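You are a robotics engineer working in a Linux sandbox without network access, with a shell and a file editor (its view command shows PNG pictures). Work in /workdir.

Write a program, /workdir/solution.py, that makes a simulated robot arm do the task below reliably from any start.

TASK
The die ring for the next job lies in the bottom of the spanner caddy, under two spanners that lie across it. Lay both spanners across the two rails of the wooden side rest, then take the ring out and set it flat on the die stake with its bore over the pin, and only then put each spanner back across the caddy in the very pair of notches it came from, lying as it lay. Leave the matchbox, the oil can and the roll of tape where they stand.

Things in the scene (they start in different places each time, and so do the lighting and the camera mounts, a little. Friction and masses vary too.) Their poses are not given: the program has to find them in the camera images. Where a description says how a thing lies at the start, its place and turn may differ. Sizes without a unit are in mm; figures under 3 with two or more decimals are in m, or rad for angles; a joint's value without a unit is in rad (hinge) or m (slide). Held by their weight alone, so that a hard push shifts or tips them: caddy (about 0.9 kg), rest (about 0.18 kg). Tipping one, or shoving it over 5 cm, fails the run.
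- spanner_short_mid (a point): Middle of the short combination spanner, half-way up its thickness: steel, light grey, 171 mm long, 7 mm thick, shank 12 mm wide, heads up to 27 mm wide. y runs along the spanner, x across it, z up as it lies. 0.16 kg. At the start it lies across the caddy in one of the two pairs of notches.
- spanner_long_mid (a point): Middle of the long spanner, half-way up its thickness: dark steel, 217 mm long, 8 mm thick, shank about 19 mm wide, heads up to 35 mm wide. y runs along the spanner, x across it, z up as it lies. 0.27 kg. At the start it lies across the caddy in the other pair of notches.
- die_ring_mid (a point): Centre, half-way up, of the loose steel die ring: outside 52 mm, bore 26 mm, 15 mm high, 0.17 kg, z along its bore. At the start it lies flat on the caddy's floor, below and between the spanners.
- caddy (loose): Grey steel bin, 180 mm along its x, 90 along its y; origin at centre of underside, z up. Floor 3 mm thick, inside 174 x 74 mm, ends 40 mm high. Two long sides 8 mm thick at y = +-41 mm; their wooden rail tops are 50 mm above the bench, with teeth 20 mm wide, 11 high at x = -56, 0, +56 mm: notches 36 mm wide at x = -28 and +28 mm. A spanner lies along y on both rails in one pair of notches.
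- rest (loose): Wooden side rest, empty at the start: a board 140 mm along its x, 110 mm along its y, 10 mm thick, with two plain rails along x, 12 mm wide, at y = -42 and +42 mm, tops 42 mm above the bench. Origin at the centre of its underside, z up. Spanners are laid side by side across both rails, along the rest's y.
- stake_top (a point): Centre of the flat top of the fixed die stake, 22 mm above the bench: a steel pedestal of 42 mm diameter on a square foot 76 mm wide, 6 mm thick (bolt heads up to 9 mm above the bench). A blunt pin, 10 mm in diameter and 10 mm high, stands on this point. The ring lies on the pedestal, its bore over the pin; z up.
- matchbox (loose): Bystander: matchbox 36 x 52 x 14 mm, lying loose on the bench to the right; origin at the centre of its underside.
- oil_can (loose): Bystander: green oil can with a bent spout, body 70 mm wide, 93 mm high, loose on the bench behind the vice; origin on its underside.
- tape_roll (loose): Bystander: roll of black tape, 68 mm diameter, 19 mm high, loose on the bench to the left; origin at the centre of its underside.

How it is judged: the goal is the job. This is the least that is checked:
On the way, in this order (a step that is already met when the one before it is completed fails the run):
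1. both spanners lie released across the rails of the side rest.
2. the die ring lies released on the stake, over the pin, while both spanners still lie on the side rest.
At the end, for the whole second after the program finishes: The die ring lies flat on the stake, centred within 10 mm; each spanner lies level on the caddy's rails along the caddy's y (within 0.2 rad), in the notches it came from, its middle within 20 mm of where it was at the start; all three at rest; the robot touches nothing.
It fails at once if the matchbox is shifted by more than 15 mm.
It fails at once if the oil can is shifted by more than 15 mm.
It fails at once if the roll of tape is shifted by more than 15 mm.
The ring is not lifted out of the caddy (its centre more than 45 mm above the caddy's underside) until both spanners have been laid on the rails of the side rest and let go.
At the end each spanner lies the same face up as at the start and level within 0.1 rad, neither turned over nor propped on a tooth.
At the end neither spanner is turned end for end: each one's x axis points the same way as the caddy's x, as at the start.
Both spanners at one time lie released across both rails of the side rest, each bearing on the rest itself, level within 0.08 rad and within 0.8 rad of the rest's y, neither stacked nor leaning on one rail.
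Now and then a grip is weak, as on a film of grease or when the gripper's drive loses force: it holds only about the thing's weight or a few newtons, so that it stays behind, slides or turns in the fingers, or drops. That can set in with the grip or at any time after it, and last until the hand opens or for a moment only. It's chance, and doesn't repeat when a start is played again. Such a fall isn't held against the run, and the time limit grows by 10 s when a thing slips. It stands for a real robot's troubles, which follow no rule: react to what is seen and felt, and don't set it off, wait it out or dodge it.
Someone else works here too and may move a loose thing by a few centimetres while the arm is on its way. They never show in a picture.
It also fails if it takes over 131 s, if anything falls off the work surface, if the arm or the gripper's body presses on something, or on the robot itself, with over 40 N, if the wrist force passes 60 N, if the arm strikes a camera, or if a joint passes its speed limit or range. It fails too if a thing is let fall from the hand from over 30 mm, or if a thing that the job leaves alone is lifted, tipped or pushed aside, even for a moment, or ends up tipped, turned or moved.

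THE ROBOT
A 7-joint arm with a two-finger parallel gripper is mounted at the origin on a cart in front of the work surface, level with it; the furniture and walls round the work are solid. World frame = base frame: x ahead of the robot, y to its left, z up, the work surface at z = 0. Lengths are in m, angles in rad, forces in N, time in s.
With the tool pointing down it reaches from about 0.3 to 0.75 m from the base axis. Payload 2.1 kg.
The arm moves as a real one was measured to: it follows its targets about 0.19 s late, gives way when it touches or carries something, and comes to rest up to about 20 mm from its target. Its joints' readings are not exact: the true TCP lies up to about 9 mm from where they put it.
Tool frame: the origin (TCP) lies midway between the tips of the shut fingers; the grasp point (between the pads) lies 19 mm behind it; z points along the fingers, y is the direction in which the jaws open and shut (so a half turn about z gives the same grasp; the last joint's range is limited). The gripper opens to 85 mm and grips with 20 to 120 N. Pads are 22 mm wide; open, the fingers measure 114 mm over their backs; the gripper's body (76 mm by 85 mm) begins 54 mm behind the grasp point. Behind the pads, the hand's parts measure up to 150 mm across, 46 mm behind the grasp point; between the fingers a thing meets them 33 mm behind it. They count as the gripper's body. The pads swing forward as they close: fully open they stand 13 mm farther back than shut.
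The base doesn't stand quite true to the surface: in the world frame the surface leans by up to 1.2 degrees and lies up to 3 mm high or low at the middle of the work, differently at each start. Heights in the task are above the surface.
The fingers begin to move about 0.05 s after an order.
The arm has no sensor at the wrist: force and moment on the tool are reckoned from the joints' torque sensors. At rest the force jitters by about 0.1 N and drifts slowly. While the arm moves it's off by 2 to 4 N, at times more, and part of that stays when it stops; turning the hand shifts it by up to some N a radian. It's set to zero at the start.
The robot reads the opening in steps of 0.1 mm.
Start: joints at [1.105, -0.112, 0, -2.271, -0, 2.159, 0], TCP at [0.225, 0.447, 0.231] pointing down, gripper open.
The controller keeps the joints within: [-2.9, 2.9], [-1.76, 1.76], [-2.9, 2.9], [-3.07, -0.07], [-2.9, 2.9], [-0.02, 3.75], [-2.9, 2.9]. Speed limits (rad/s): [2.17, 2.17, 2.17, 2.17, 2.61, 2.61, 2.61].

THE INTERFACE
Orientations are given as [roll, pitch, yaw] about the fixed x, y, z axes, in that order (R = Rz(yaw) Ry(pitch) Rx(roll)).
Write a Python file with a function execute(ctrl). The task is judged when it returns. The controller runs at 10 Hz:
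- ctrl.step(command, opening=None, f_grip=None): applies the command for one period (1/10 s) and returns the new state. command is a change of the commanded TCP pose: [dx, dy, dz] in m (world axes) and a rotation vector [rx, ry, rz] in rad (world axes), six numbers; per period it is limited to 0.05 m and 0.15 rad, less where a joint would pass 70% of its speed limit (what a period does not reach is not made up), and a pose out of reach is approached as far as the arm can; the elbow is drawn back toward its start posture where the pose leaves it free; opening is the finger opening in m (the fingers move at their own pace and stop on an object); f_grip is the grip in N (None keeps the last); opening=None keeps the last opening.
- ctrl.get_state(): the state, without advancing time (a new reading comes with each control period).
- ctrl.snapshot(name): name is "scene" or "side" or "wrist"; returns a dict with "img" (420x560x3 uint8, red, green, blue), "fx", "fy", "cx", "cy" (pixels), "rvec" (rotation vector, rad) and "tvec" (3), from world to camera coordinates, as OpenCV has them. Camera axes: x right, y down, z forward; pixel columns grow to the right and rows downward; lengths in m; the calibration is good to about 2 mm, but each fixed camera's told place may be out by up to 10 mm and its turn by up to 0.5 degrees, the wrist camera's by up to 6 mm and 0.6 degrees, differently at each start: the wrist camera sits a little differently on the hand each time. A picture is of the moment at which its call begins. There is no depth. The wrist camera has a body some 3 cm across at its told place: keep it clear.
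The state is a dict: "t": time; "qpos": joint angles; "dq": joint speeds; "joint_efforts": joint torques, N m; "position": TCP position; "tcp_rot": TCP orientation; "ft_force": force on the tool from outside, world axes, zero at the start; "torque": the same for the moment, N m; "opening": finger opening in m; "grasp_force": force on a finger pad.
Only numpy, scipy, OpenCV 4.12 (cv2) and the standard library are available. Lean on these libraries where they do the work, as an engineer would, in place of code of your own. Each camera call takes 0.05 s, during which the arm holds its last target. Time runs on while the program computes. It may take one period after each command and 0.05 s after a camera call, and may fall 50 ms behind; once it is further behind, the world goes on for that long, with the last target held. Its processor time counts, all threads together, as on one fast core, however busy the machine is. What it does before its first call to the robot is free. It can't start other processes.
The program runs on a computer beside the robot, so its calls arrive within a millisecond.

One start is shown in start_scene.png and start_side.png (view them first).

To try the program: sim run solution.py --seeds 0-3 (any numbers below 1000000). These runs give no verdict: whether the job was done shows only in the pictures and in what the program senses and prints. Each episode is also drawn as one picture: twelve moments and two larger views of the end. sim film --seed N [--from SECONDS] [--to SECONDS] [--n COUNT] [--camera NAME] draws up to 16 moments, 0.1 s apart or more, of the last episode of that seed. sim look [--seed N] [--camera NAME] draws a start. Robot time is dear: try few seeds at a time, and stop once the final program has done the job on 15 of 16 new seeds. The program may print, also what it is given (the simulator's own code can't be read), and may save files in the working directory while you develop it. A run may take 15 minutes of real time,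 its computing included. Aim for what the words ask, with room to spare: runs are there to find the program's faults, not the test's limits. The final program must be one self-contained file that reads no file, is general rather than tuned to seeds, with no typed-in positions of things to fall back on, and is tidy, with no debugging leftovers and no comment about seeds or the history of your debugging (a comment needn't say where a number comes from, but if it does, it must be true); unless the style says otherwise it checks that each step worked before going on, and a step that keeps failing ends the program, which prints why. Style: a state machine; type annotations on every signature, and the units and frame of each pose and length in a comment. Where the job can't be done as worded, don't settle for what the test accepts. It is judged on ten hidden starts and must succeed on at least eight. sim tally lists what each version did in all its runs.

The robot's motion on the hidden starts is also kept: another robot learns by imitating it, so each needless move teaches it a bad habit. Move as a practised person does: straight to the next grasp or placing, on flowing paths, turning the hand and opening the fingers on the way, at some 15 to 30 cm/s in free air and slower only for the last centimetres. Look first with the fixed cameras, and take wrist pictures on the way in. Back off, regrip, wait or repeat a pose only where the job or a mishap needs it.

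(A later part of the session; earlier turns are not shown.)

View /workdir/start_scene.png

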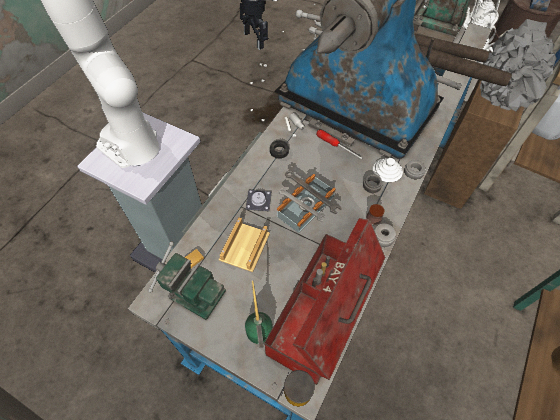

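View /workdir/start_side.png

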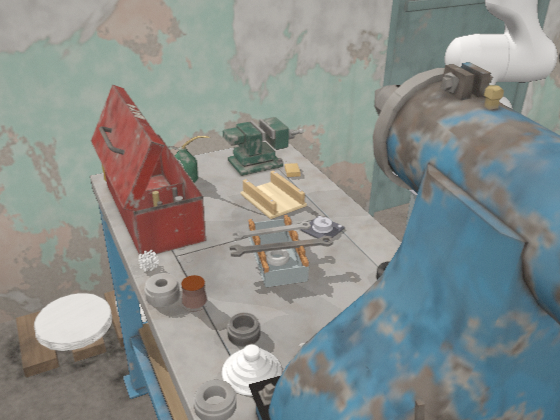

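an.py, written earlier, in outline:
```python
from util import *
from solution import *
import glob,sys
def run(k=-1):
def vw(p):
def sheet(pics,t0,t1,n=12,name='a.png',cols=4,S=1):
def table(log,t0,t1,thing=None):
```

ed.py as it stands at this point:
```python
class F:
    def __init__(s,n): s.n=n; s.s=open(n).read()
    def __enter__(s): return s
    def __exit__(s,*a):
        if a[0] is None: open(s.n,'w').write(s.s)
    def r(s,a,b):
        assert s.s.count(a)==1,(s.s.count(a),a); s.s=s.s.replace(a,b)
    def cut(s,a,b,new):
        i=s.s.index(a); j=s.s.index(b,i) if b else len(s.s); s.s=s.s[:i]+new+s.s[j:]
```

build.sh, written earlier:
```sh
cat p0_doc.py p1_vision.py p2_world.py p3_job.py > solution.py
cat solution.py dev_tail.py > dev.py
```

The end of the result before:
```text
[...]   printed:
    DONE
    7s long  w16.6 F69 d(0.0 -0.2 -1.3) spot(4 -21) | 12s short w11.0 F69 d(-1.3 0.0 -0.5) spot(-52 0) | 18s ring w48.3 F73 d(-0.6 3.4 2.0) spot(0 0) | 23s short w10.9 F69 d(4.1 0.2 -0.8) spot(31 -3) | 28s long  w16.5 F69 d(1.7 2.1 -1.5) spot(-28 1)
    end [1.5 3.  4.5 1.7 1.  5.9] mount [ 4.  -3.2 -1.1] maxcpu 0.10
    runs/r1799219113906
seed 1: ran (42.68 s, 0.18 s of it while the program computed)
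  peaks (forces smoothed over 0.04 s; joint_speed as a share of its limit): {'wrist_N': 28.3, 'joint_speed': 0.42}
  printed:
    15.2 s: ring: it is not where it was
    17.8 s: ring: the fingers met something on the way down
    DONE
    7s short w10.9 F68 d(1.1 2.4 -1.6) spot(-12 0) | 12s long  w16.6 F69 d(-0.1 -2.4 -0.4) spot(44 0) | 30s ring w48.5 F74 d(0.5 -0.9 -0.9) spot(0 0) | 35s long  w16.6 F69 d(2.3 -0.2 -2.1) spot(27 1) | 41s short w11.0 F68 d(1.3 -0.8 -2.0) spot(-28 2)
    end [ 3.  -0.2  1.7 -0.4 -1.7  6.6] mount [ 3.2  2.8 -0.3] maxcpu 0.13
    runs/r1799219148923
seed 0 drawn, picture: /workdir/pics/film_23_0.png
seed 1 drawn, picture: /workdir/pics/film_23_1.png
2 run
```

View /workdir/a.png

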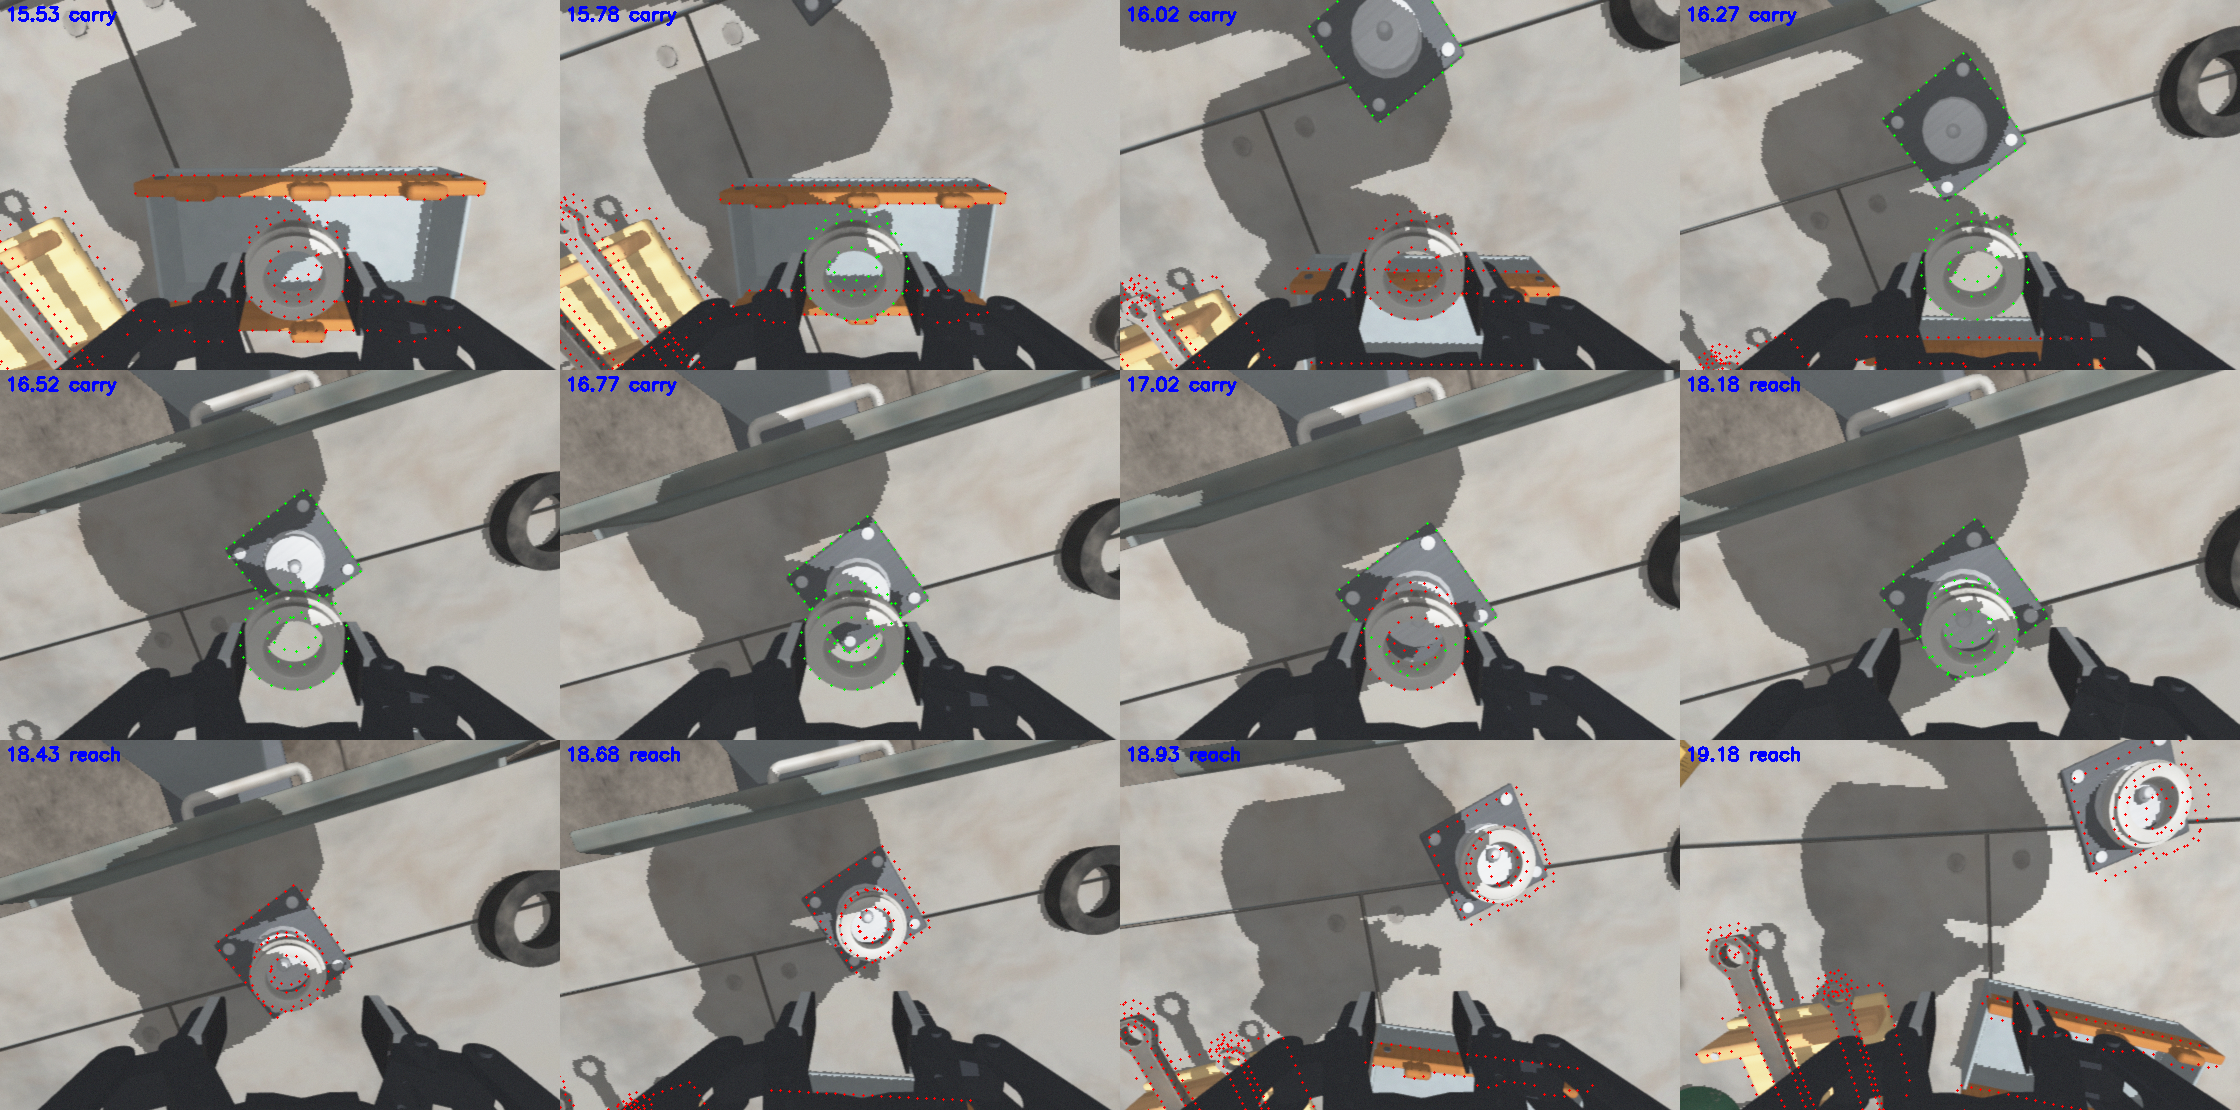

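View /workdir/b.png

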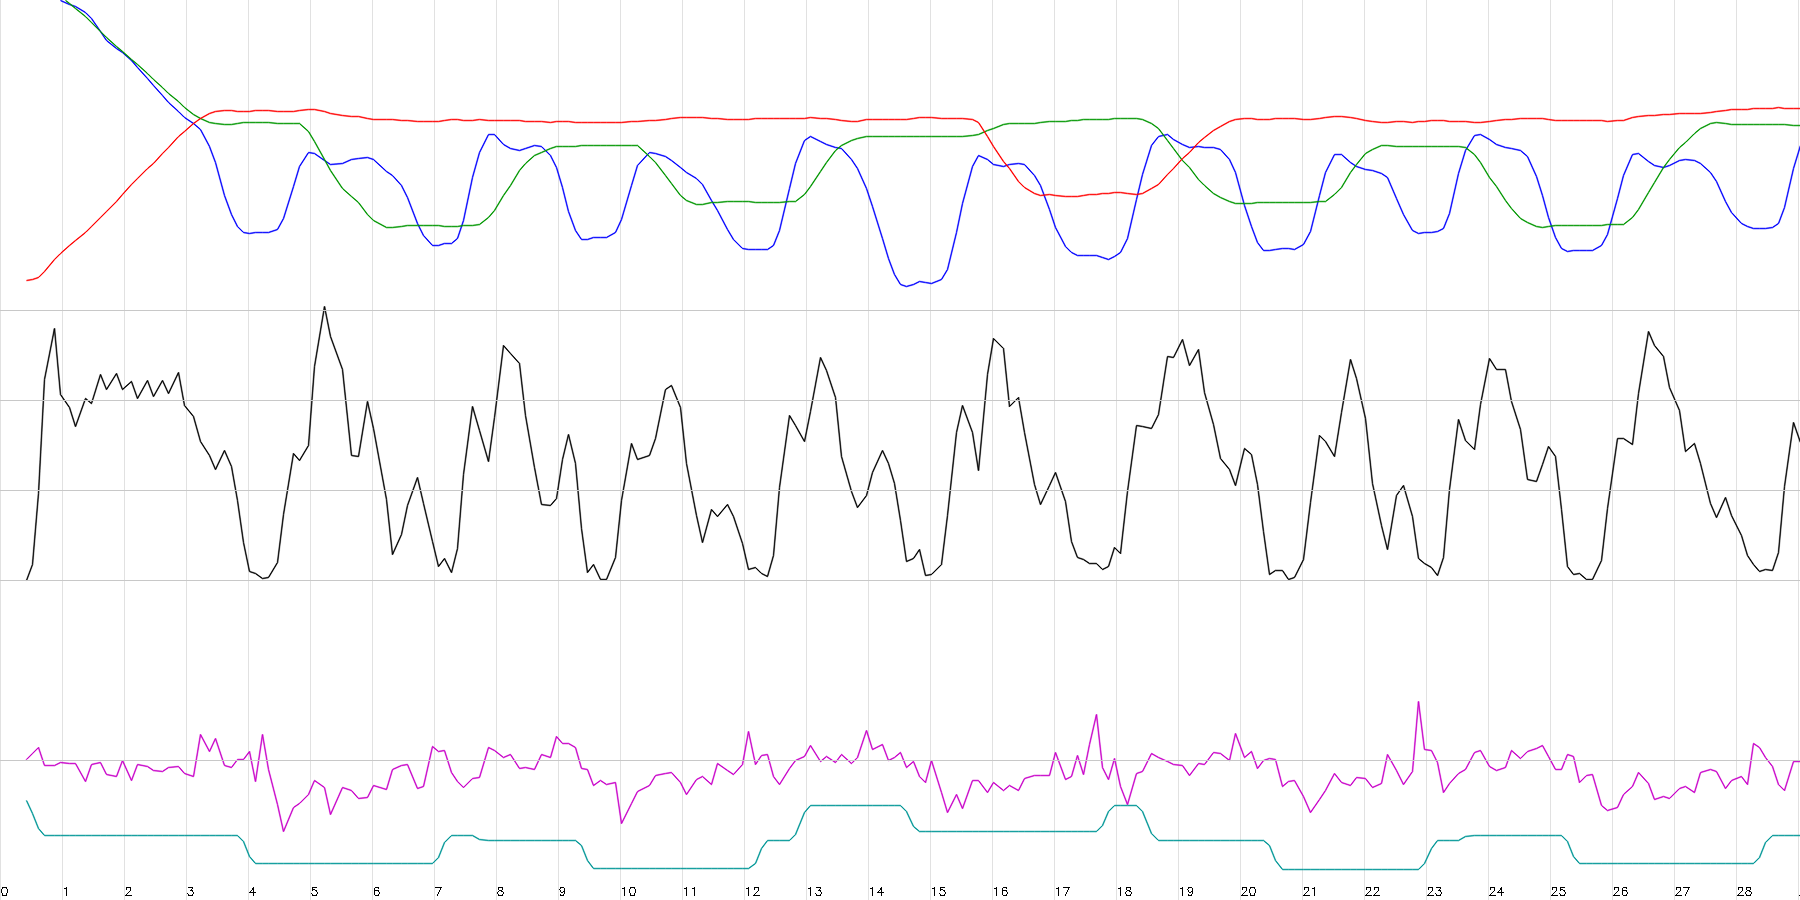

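```bash
cd /workdir; cat >> an.py <<'E'
def zoom(pics,ts,thing,name='a.png',S=4,r=75,cols=4,shape=None):
    out=[];raw=[]
    for t in ts:
        p=min((p for p in pics if p['name']=='wrist' and 'after' in p),key=lambda p:abs(p['s']['t']-t)); v=vw(p); R,q,_=p['after']['things'][thing]; ps=Pose(R,q)
        c=np.clip(np.int32(v.project(q))-r,0,[560-2*r,420-2*r]); im=cv2.resize(np.array(p['img'][c[1]:c[1]+2*r,c[0]:c[0]+2*r]),None,fx=S,fy=S,interpolation=cv2.INTER_CUBIC); raw.append(im.copy())
        P,T=SH[thing].outline(ps,v)
        for u in v.project(ps.apply(P)): cv2.circle(im,tuple(np.int32((u-c+.5)*S)),1,(255,0,0),-1)
        out.append(im)
    save(name,np.vstack([np.hstack(raw),np.hstack(out)]))
E
python3 -c "
from an import *
log,pics,ev=run(-2); zoom(pics,[13.3,16.27,18.68],'ring',r=70)
log,pics,ev=run(-1); sheet(pics,13,27,16,'b.png'); print([(round(e[0],1),e[1]) for e in ev if 12<e[0]<31])"
```

View /workdir/a.png

View /workdir/b.png

```text
[(12.3, 'release'), (12.5, 'check'), (12.8, 'choose'), (12.8, 'reach'), (15.2, 'find'), (15.9, 'choose'), (15.9, 'reach'), (17.8, 'find'), (19.1, 'choose'), (19.1, 'reach'), (26.2, 'grip'), (26.6, 'carry'), (29.8, 'release'), (30.0, 'check'), (30.3, 'choose'), (30.3, 'reach')]
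```

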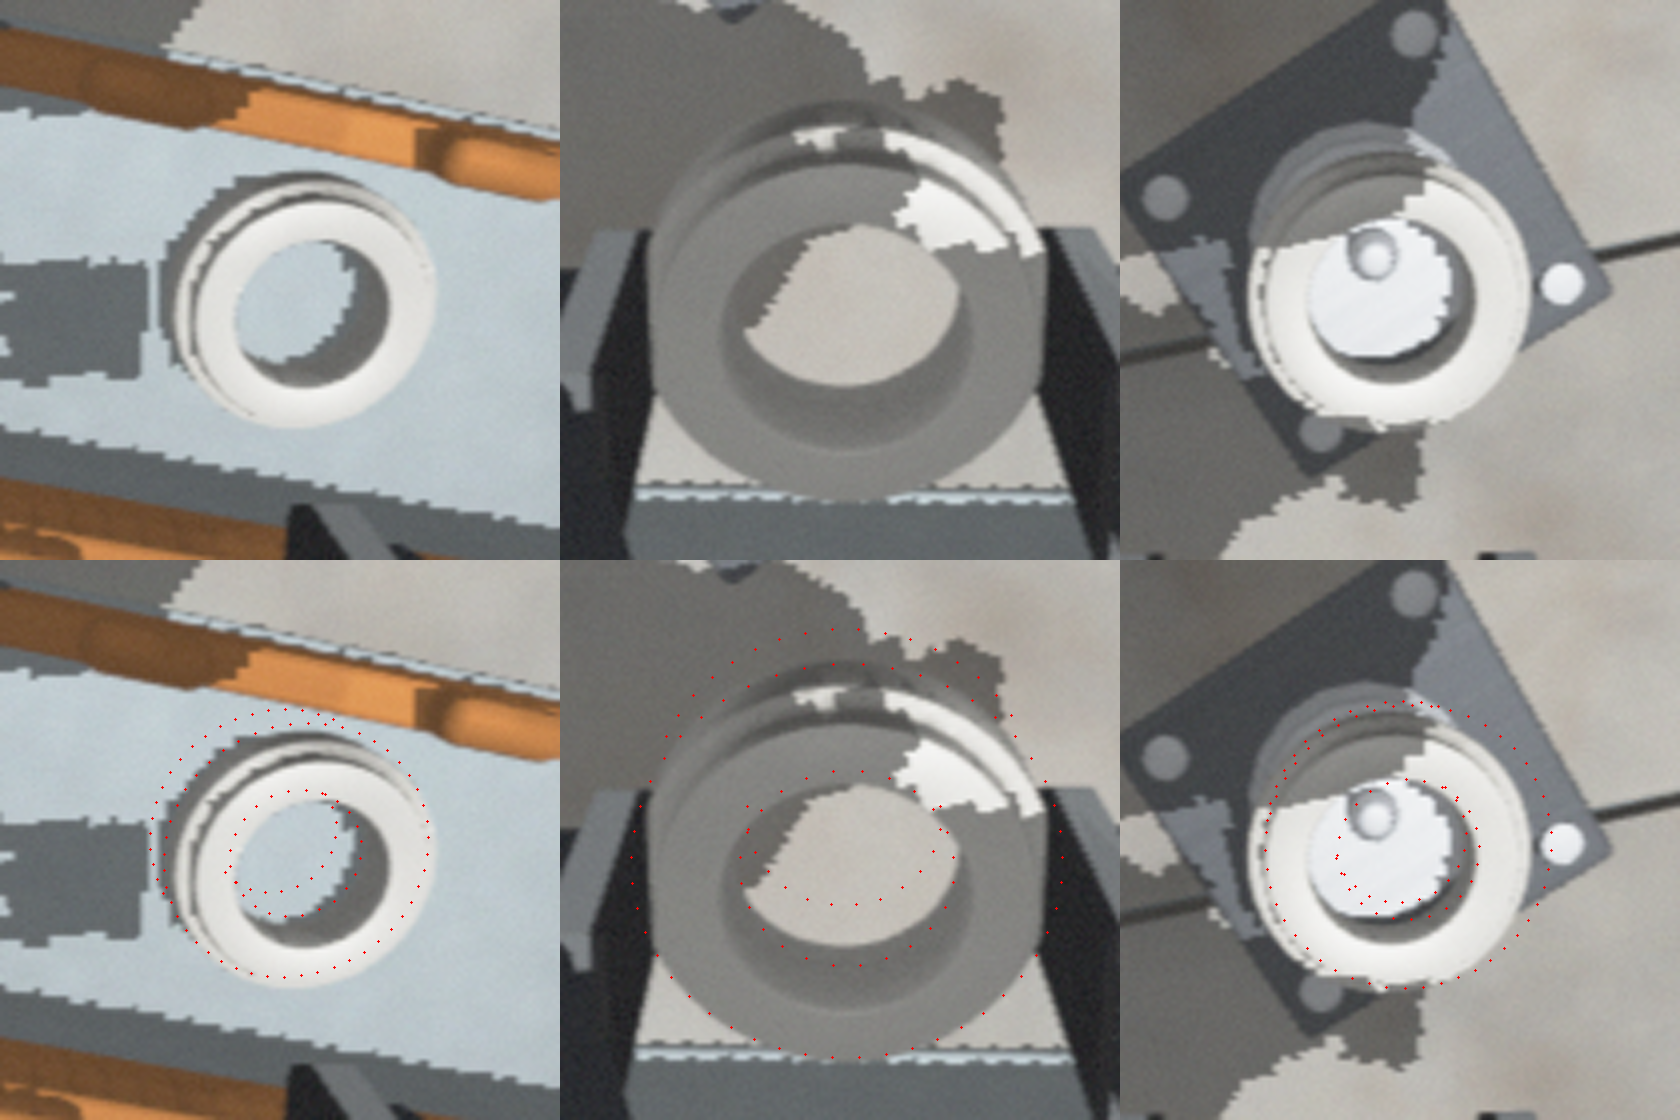

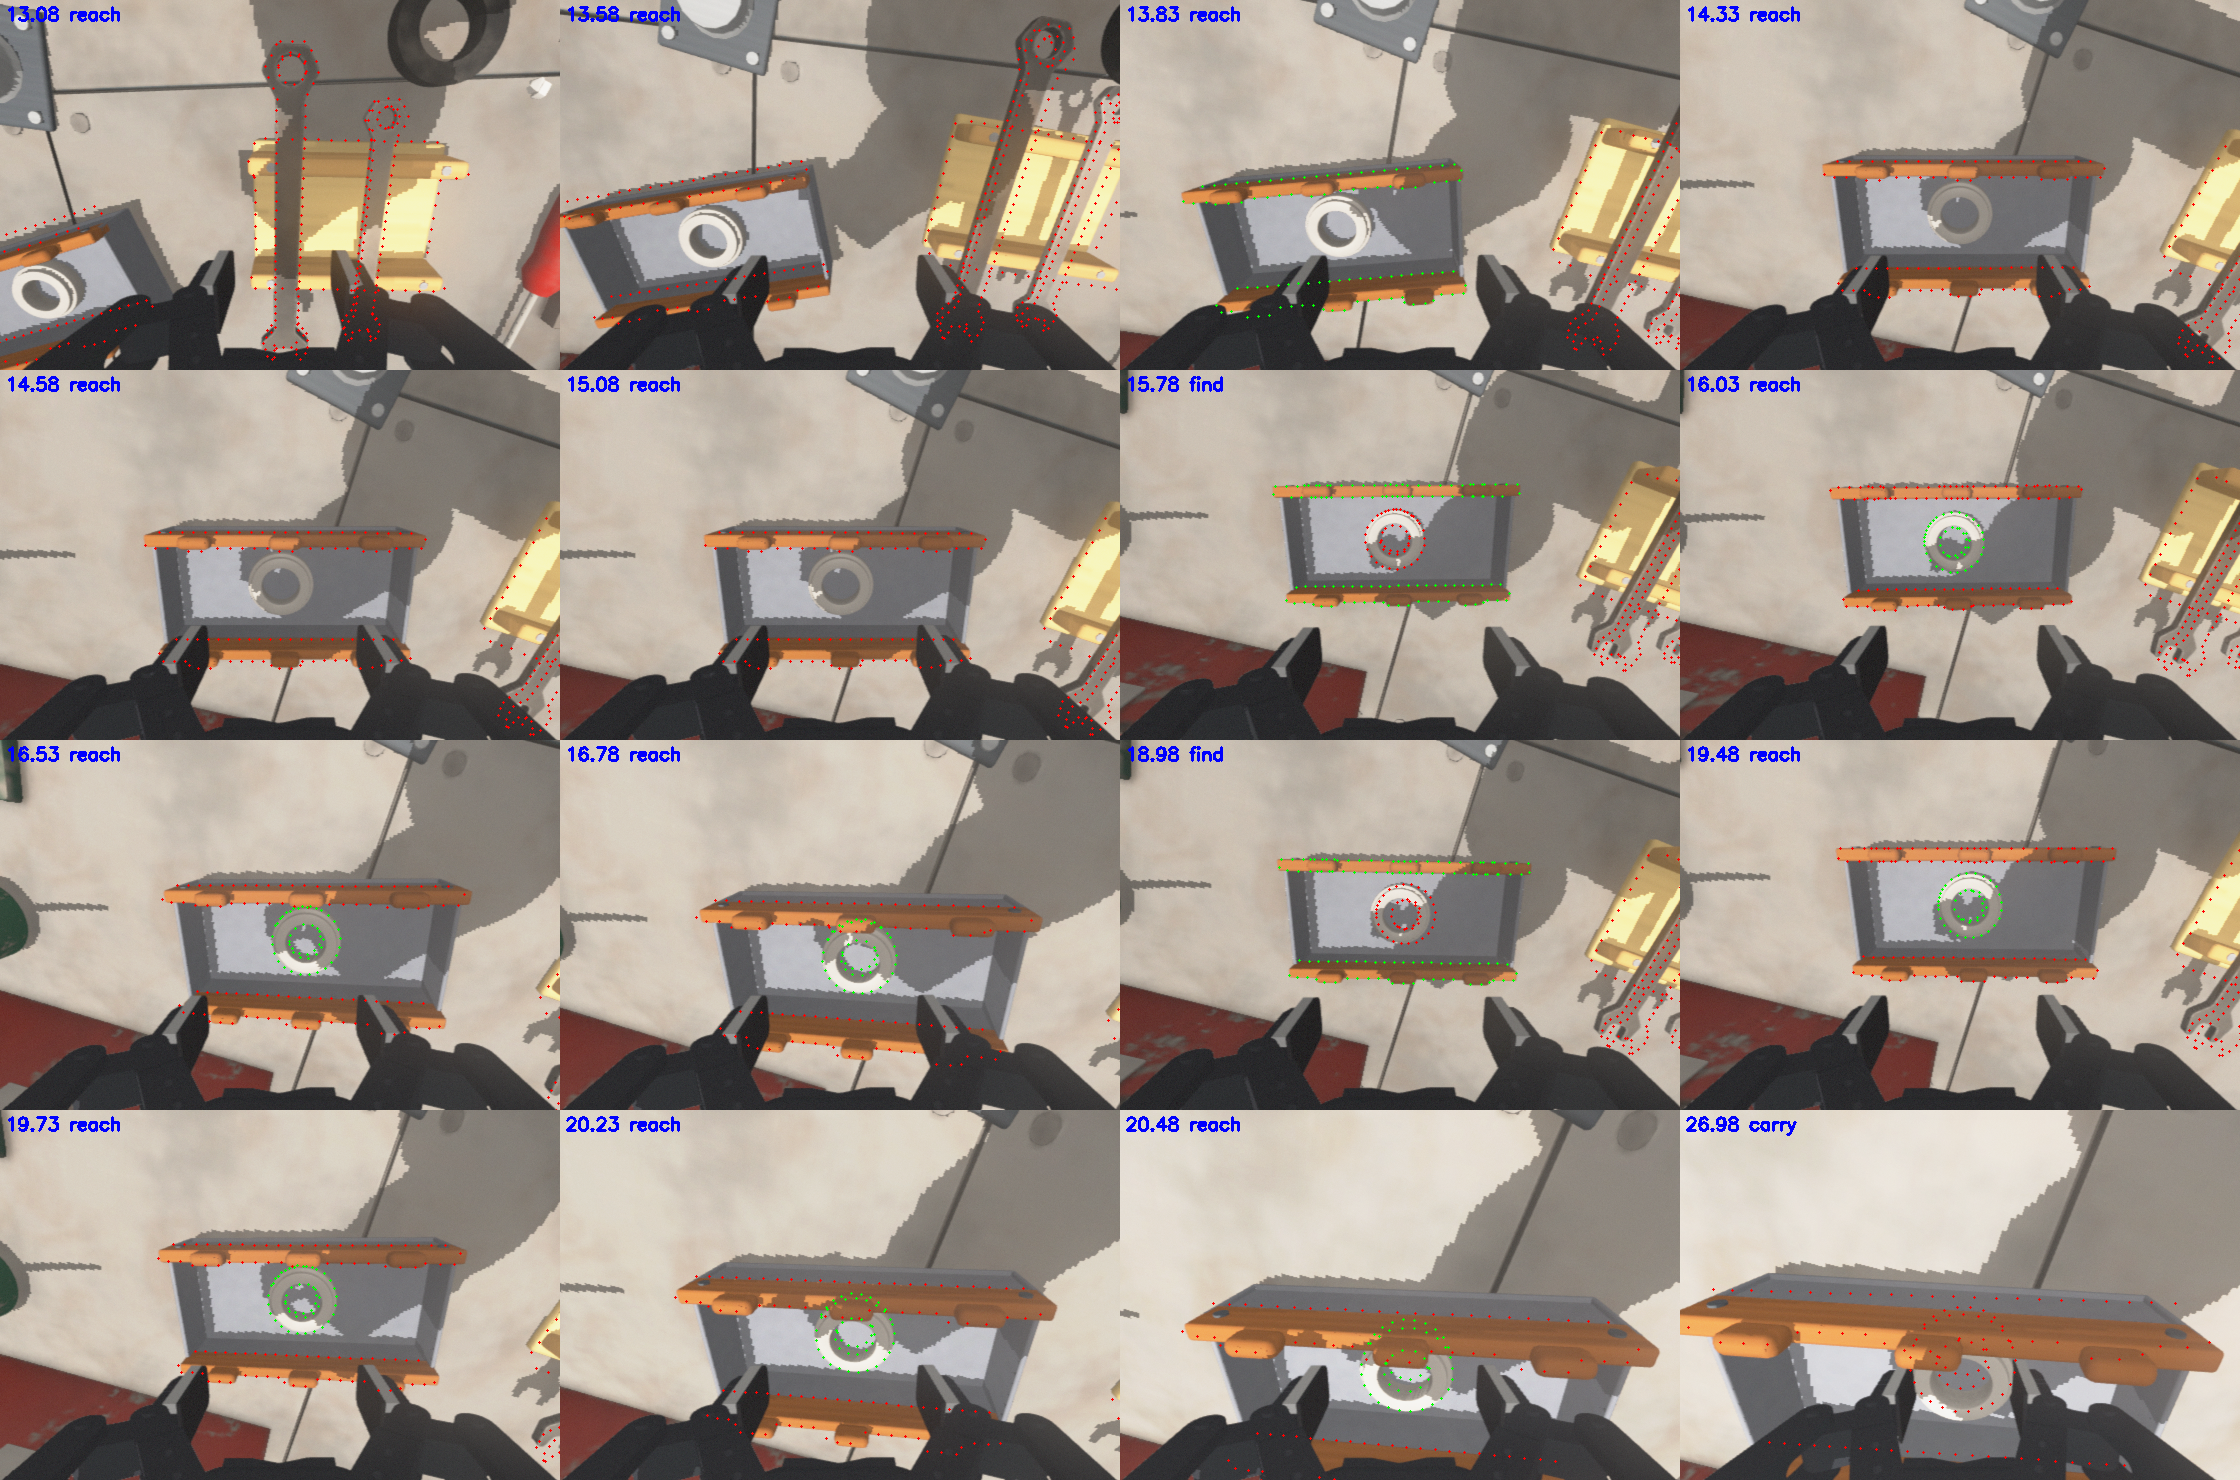

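```bash
cd /workdir; cat >> an.py <<'E'
MOUNT=Pose(Rotation.from_euler('xyz',[-.2714,.001,-1.571]).as_matrix(),np.array([-.06697,.00066,-.14123]))
def mview(p):
    v=vw(p); T=v.told@MOUNT.inv(); return v.behind(T.apply(s) for s in hand_solids(p['s']['opening']))
def pose_of(p,k): R,q,_=p['after']['things'][k]; return Pose(R,q)
def parts_of(p):
    return [Part(k,SH[k],np.array(sz),n,.04,pose_of(p,k)) for k,sz,n in (('long spanner',[.035,.217,.008],.018),('short spanner',[.027,.171,.007],.013))]
E
cat > t12.py <<'E'
from an import *
import collections
acc=collections.defaultdict(list); out=[]
for r in (-2,-1):
  log,pics,ev=run(r)
  for p in pics:
    if p['name']!='wrist' or not p.get('after',{}).get('me'): continue
    c=pose_of(p,'caddy')
    if np.linalg.norm(p['s']['position'][:2]-c.p[:2])>.06 or p['after']['part']=='ring' and p['after']['holding']: continue
    v=mview(p).behind(s for q in parts_of(p) for s in q.solids())
    m=fit(v,CADDY,c,np.array([.005,.005,.004,.02,.02,.05])); m=fit(v,CADDY,m.pose,np.array([.005,.005,.004,.02,.02,.05]))
    P,T=CADDY.outline(m.pose,v); px,n=v.project_edges(m.pose,P,T); o,f,vis=find_edges(v,px,n,Cue.WARM,4)
    for a,t,oo,ff,vv in zip(P,T,o,f,vis):
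      if vv:
        key=('end' if abs(t[1])>.5 else 'side',round(abs(a[0])*1e3) if abs(t[1])>.5 else 0,round(a[1]*1e3),round(a[2]*1e3)); acc[key].append(oo if ff else np.nan)
    if m.score<.6 and len(out)<4 and p['s']['position'][2]>.09 and (not out or p['s']['t']>tl+1):
      tl=p['s']['t']; im=np.array(p['img']); im[v.clear==0]//=2; im=cv2.resize(im[120:360,110:450],None,fx=3,fy=3,interpolation=cv2.INTER_CUBIC)
      for u,oo,ff,vv in zip(px,o,f,vis):
        if vv: cv2.circle(im,tuple(np.int32((u-[110,120]+.5)*3)),2,(0,255,0) if ff and abs(oo)<1.2 else (255,0,0),-1)
      out.append(im); print(m.across_x,m.across_y)
for k in sorted(acc):
  a=np.array(acc[k]); 
  if len(a)>25: print(k,len(a),'found %.2f med %.2f'%(np.isfinite(a).mean(),np.nanmedian(a)))
save('a.png',np.hstack(out[:2]))
E
OMP_NUM_THREADS=1 python3 t12.py
```

View /workdir/a.png

```text
0.5714285714285714 0.971830985915493
('end', 10, 43, 59) 36 found 1.00 med -1.13
('end', 66, -39, 59) 39 found 1.00 med 0.21
('end', 90, -43, 50) 127 found 1.00 med 0.17
('end', 90, -39, 50) 127 found 1.00 med 0.15
('end', 90, 39, 50) 33 found 1.00 med -0.37
('side', 0, -45, 32) 2192 found 1.00 med -0.06
('side', 0, -45, 50) 325 found 1.00 med 0.01
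('side', 0, -45, 59) 105 found 1.00 med -0.29
('side', 0, -37, 32) 135 found 1.00 med -0.22
('side', 0, -37, 50) 1473 found 1.00 med -0.14
('side', 0, -37, 59) 896 found 1.00 med 0.08
('side', 0, 37, 32) 1147 found 1.00 med -0.03
('side', 0, 45, 50) 529 found 1.00 med -0.13
('side', 0, 45, 59) 280 found 1.00 med 0.16
```

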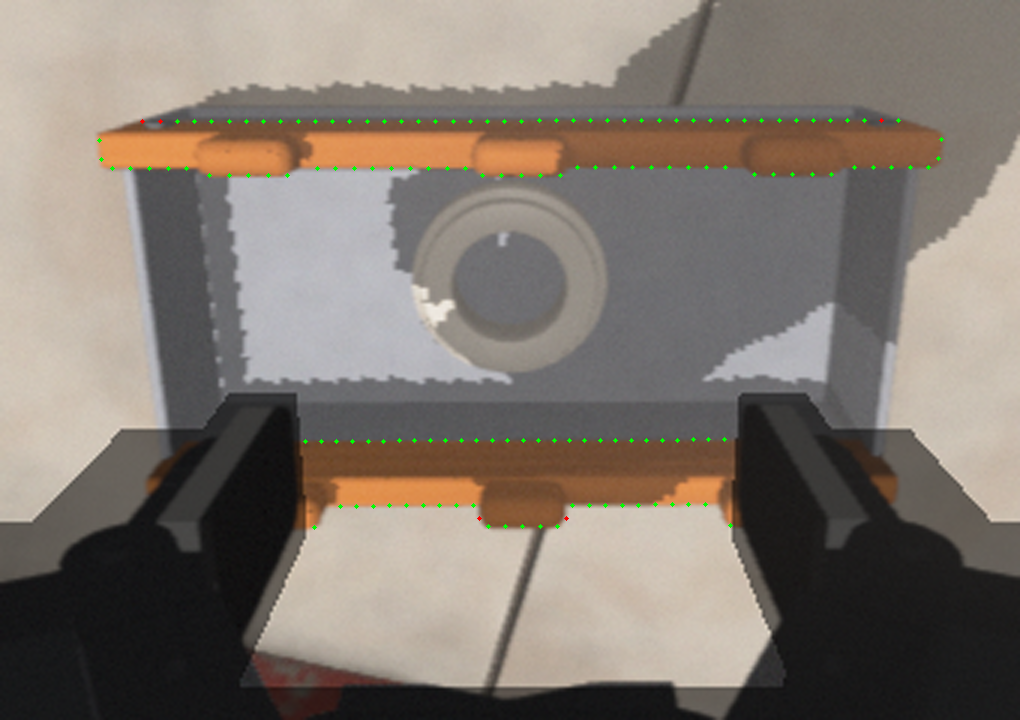

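```bash
cd /workdir; python3 - <<'E'
from ed import F
with F('p1_vision.py') as f:
    f.r("spacing: float, closed: bool = True)","spacing: float, closed: bool = True, fewest: int = 1)")
    f.r("count = max(1, round","count = max(fewest, round")
    f.r("cue: Cue, spacing: float) -> None:","cue: Cue, spacing: float, fewest: int = 1) -> None:")
    f.r("along_edges(prism.polygon, spacing) for","along_edges(prism.polygon, spacing, fewest=fewest) for")
    f.r("rectangle(x, y, 0.010, 0.004)","rectangle(x, y, 0.0093, 0.004)")
    f.r("for y in (-0.041, 0.041)], Cue.WARM, 0.004)","for y in (-0.041, 0.041)], Cue.WARM, 0.005, fewest=5)")
    f.r("circle(0, 0, RING_WIDTH / 2, 48)","circle(0, 0, 0.0243, 48)")
    f.r("circle(0, 0, 0.013, 24)","circle(0, 0, 0.015, 32)")
    f.r("        strength, least = np.linalg.norm(slope, axis=2), 1.6","        strength, least = np.linalg.norm(slope, axis=2), LEAST[0]")
    f.r("def find_edges(","LEAST=[1.6]\ndef find_edges(")
E
sh build.sh; cat > t13.py <<'E'
from an import *
import collections, solution
acc=collections.defaultdict(list); cases=[]; rng=np.random.default_rng(0)
for r in (-2,-1):
  log,pics,ev=run(r)
  for p in pics:
    if p['name']!='wrist' or not p.get('after',{}).get('me'): continue
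    k=p['after']['part']; c=pose_of(p,k); v=mview(p)
    if np.linalg.norm(p['s']['position'][:2]-c.p[:2])>.06 or p['after']['things'][k][2]<p['s']['t']-.6: continue
    if k=='ring':
      v=v.behind(pose_of(p,'caddy').apply(q.corners()) for q in CADDY.prisms if p['s']['position'][2]<.06 or not p['after']['holding'])
      s,c=search(v,RING,c,(.008,.008),[0],.001)[0]
      sl=np.array([.004,.004,.002,.01,.01,.01]); m=fit(v,RING,c,sl); c=m.pose
      P,T=RING.outline(m.pose,v); px,n=v.project_edges(m.pose,P,T); o,f,vis=find_edges(v,px,n,Cue.EDGE,3); D=np.linalg.norm(c.p-v.pose.p)/293*1e3
      for a,oo,ff,vv in zip(P,o,f,vis):
        if vv: acc[(p['after']['holding'],round(np.hypot(*a[:2])*1e3),round(a[2]*1e3),(v.pose.p-c.p)[:2]@(c.R@a)[:2]>0)].append(oo*D if ff else np.nan)
    cases.append((k,p['after']['holding'],v,c))
for k in sorted(acc):
  a=np.array(acc[k]); print(k,len(a),'found %.2f q'%np.isfinite(a).mean(),np.nanpercentile(a,[25,50,75]))
np.set_printoptions(precision=2)
for L in (1.6,2.2,3.0):
  solution.LEAST[0]=L; res=collections.defaultdict(list)
  for k,h,v,c in cases:
    sl=np.array([.004,.004,.001,.01,.01,.05]); m=fit(v,SH[k],c,sl)
    w=fit(v,SH[k],c@flat(.013,.01,0,.1),sl); a=fit(v,SH[k],c@flat(0,.013,0),sl)
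    res[k,h].append([m.across_x,m.across_y,w.across_x,w.across_y,a.across_y])
  for k in sorted(res):
    a=np.array(res[k]); print(L,k,len(a),'true p5',np.percentile(a[:,:2],5,0),'med',np.median(a[:,:2],0),'wrong p95',np.percentile(a[:,2:],95,0),'med',np.median(a[:,2:],0))
E
OMP_NUM_THREADS=1 python3 t13.py
```

```text
(False, 15, -8, np.False_) 236 found 0.90 q [-1.3568 -0.4551  0.0756]
(False, 15, -8, np.True_) 73 found 0.90 q [-1.1173 -0.4559 -0.0218]
(False, 15, 8, np.False_) 245 found 0.97 q [-0.5854 -0.0852  0.0712]
(False, 15, 8, np.True_) 249 found 0.96 q [-0.2812  0.0265  0.2991]
(False, 24, -8, np.False_) 22 found 1.00 q [0.0875 0.1655 0.6534]
(False, 24, -8, np.True_) 107 found 1.00 q [-0.4901  0.8563  1.4305]
(False, 24, 8, np.False_) 374 found 0.99 q [-0.4045  0.2192  0.8149]
(False, 24, 8, np.True_) 310 found 1.00 q [-0.0574  0.3697  1.566 ]
(True, 15, -8, np.False_) 96 found 0.98 q [-0.4556 -0.1445 -0.0239]
(True, 15, -8, np.True_) 12 found 0.83 q [0.4546 0.8088 1.2556]
(True, 15, 8, np.False_) 96 found 1.00 q [-0.1724 -0.025   0.0802]
(True, 15, 8, np.True_) 96 found 1.00 q [-0.1047  0.0404  0.2135]
(True, 24, -8, np.True_) 108 found 0.96 q [-0.9803  0.1592  0.9949]
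(True, 24, 8, np.False_) 96 found 0.97 q [-1.685  -1.2682 -0.8489]
(True, 24, 8, np.True_) 89 found 1.00 q [-0.2973  0.0024  0.12  ]
1.6 ('long spanner', False) 8 true p5 [0.77 0.59] med [0.9  0.72] wrong p95 [0.3  0.27 0.36] med [0.27 0.15 0.3 ]
1.6 ('long spanner', True) 39 true p5 [0.88 0.7 ] med [0.92 0.83] wrong p95 [0.41 0.28 0.37] med [0.33 0.1  0.29]
1.6 ('ring', False) 16 true p5 [0.47 0.5 ] med [0.6  0.66] wrong p95 [0.31 0.37 0.4 ] med [0.26 0.32 0.34]
1.6 ('ring', True) 6 true p5 [0.68 0.57] med [0.77 0.67] wrong p95 [0.31 0.32 0.39] med [0.24 0.3  0.32]
1.6 ('short spanner', False) 9 true p5 [0.79 0.7 ] med [0.93 0.9 ] wrong p95 [0.32 0.35 0.31] med [0.27 0.28 0.25]
1.6 ('short spanner', True) 36 true p5 [0.89 0.67] med [0.94 0.9 ] wrong p95 [0.42 0.42 0.34] med [0.25 0.27 0.25]
2.2 ('long spanner', False) 8 true p5 [0.77 0.59] med [0.9  0.72] wrong p95 [0.24 0.26 0.27] med [0.22 0.11 0.25]
2.2 ('long spanner', True) 39 true p5 [0.88 0.7 ] med [0.92 0.83] wrong p95 [0.35 0.21 0.31] med [0.26 0.08 0.19]
2.2 ('ring', False) 16 true p5 [0.47 0.5 ] med [0.6  0.66] wrong p95 [0.3  0.36 0.4 ] med [0.24 0.29 0.33]
2.2 ('ring', True) 6 true p5 [0.68 0.57] med [0.77 0.67] wrong p95 [0.27 0.28 0.37] med [0.2  0.24 0.25]
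2.2 ('short spanner', False) 9 true p5 [0.8  0.67] med [0.91 0.85] wrong p95 [0.31 0.36 0.26] med [0.26 0.21 0.21]
2.2 ('short spanner', True) 36 true p5 [0.86 0.67] med [0.93 0.9 ] wrong p95 [0.41 0.39 0.25] med [0.23 0.23 0.15]
3.0 ('long spanner', False) 8 true p5 [0.77 0.59] med [0.9  0.69] wrong p95 [0.28 0.22 0.24] med [0.19 0.1  0.21]
3.0 ('long spanner', True) 39 true p5 [0.88 0.7 ] med [0.92 0.83] wrong p95 [0.29 0.19 0.29] med [0.23 0.06 0.19]
3.0 ('ring', False) 16 true p5 [0.44 0.5 ] med [0.59 0.66] wrong p95 [0.31 0.38 0.38] med [0.25 0.3  0.31]
3.0 ('ring', True) 6 true p5 [0.68 0.57] med [0.76 0.67] wrong p95 [0.27 0.28 0.39] med [0.2  0.22 0.28]
3.0 ('short spanner', False) 9 true p5 [0.78 0.66] med [0.86 0.82] wrong p95 [0.28 0.36 0.26] med [0.25 0.16 0.19]
3.0 ('short spanner', True) 36 true p5 [0.79 0.65] med [0.9  0.89] wrong p95 [0.38 0.38 0.23] med [0.2  0.2  0.14]
```

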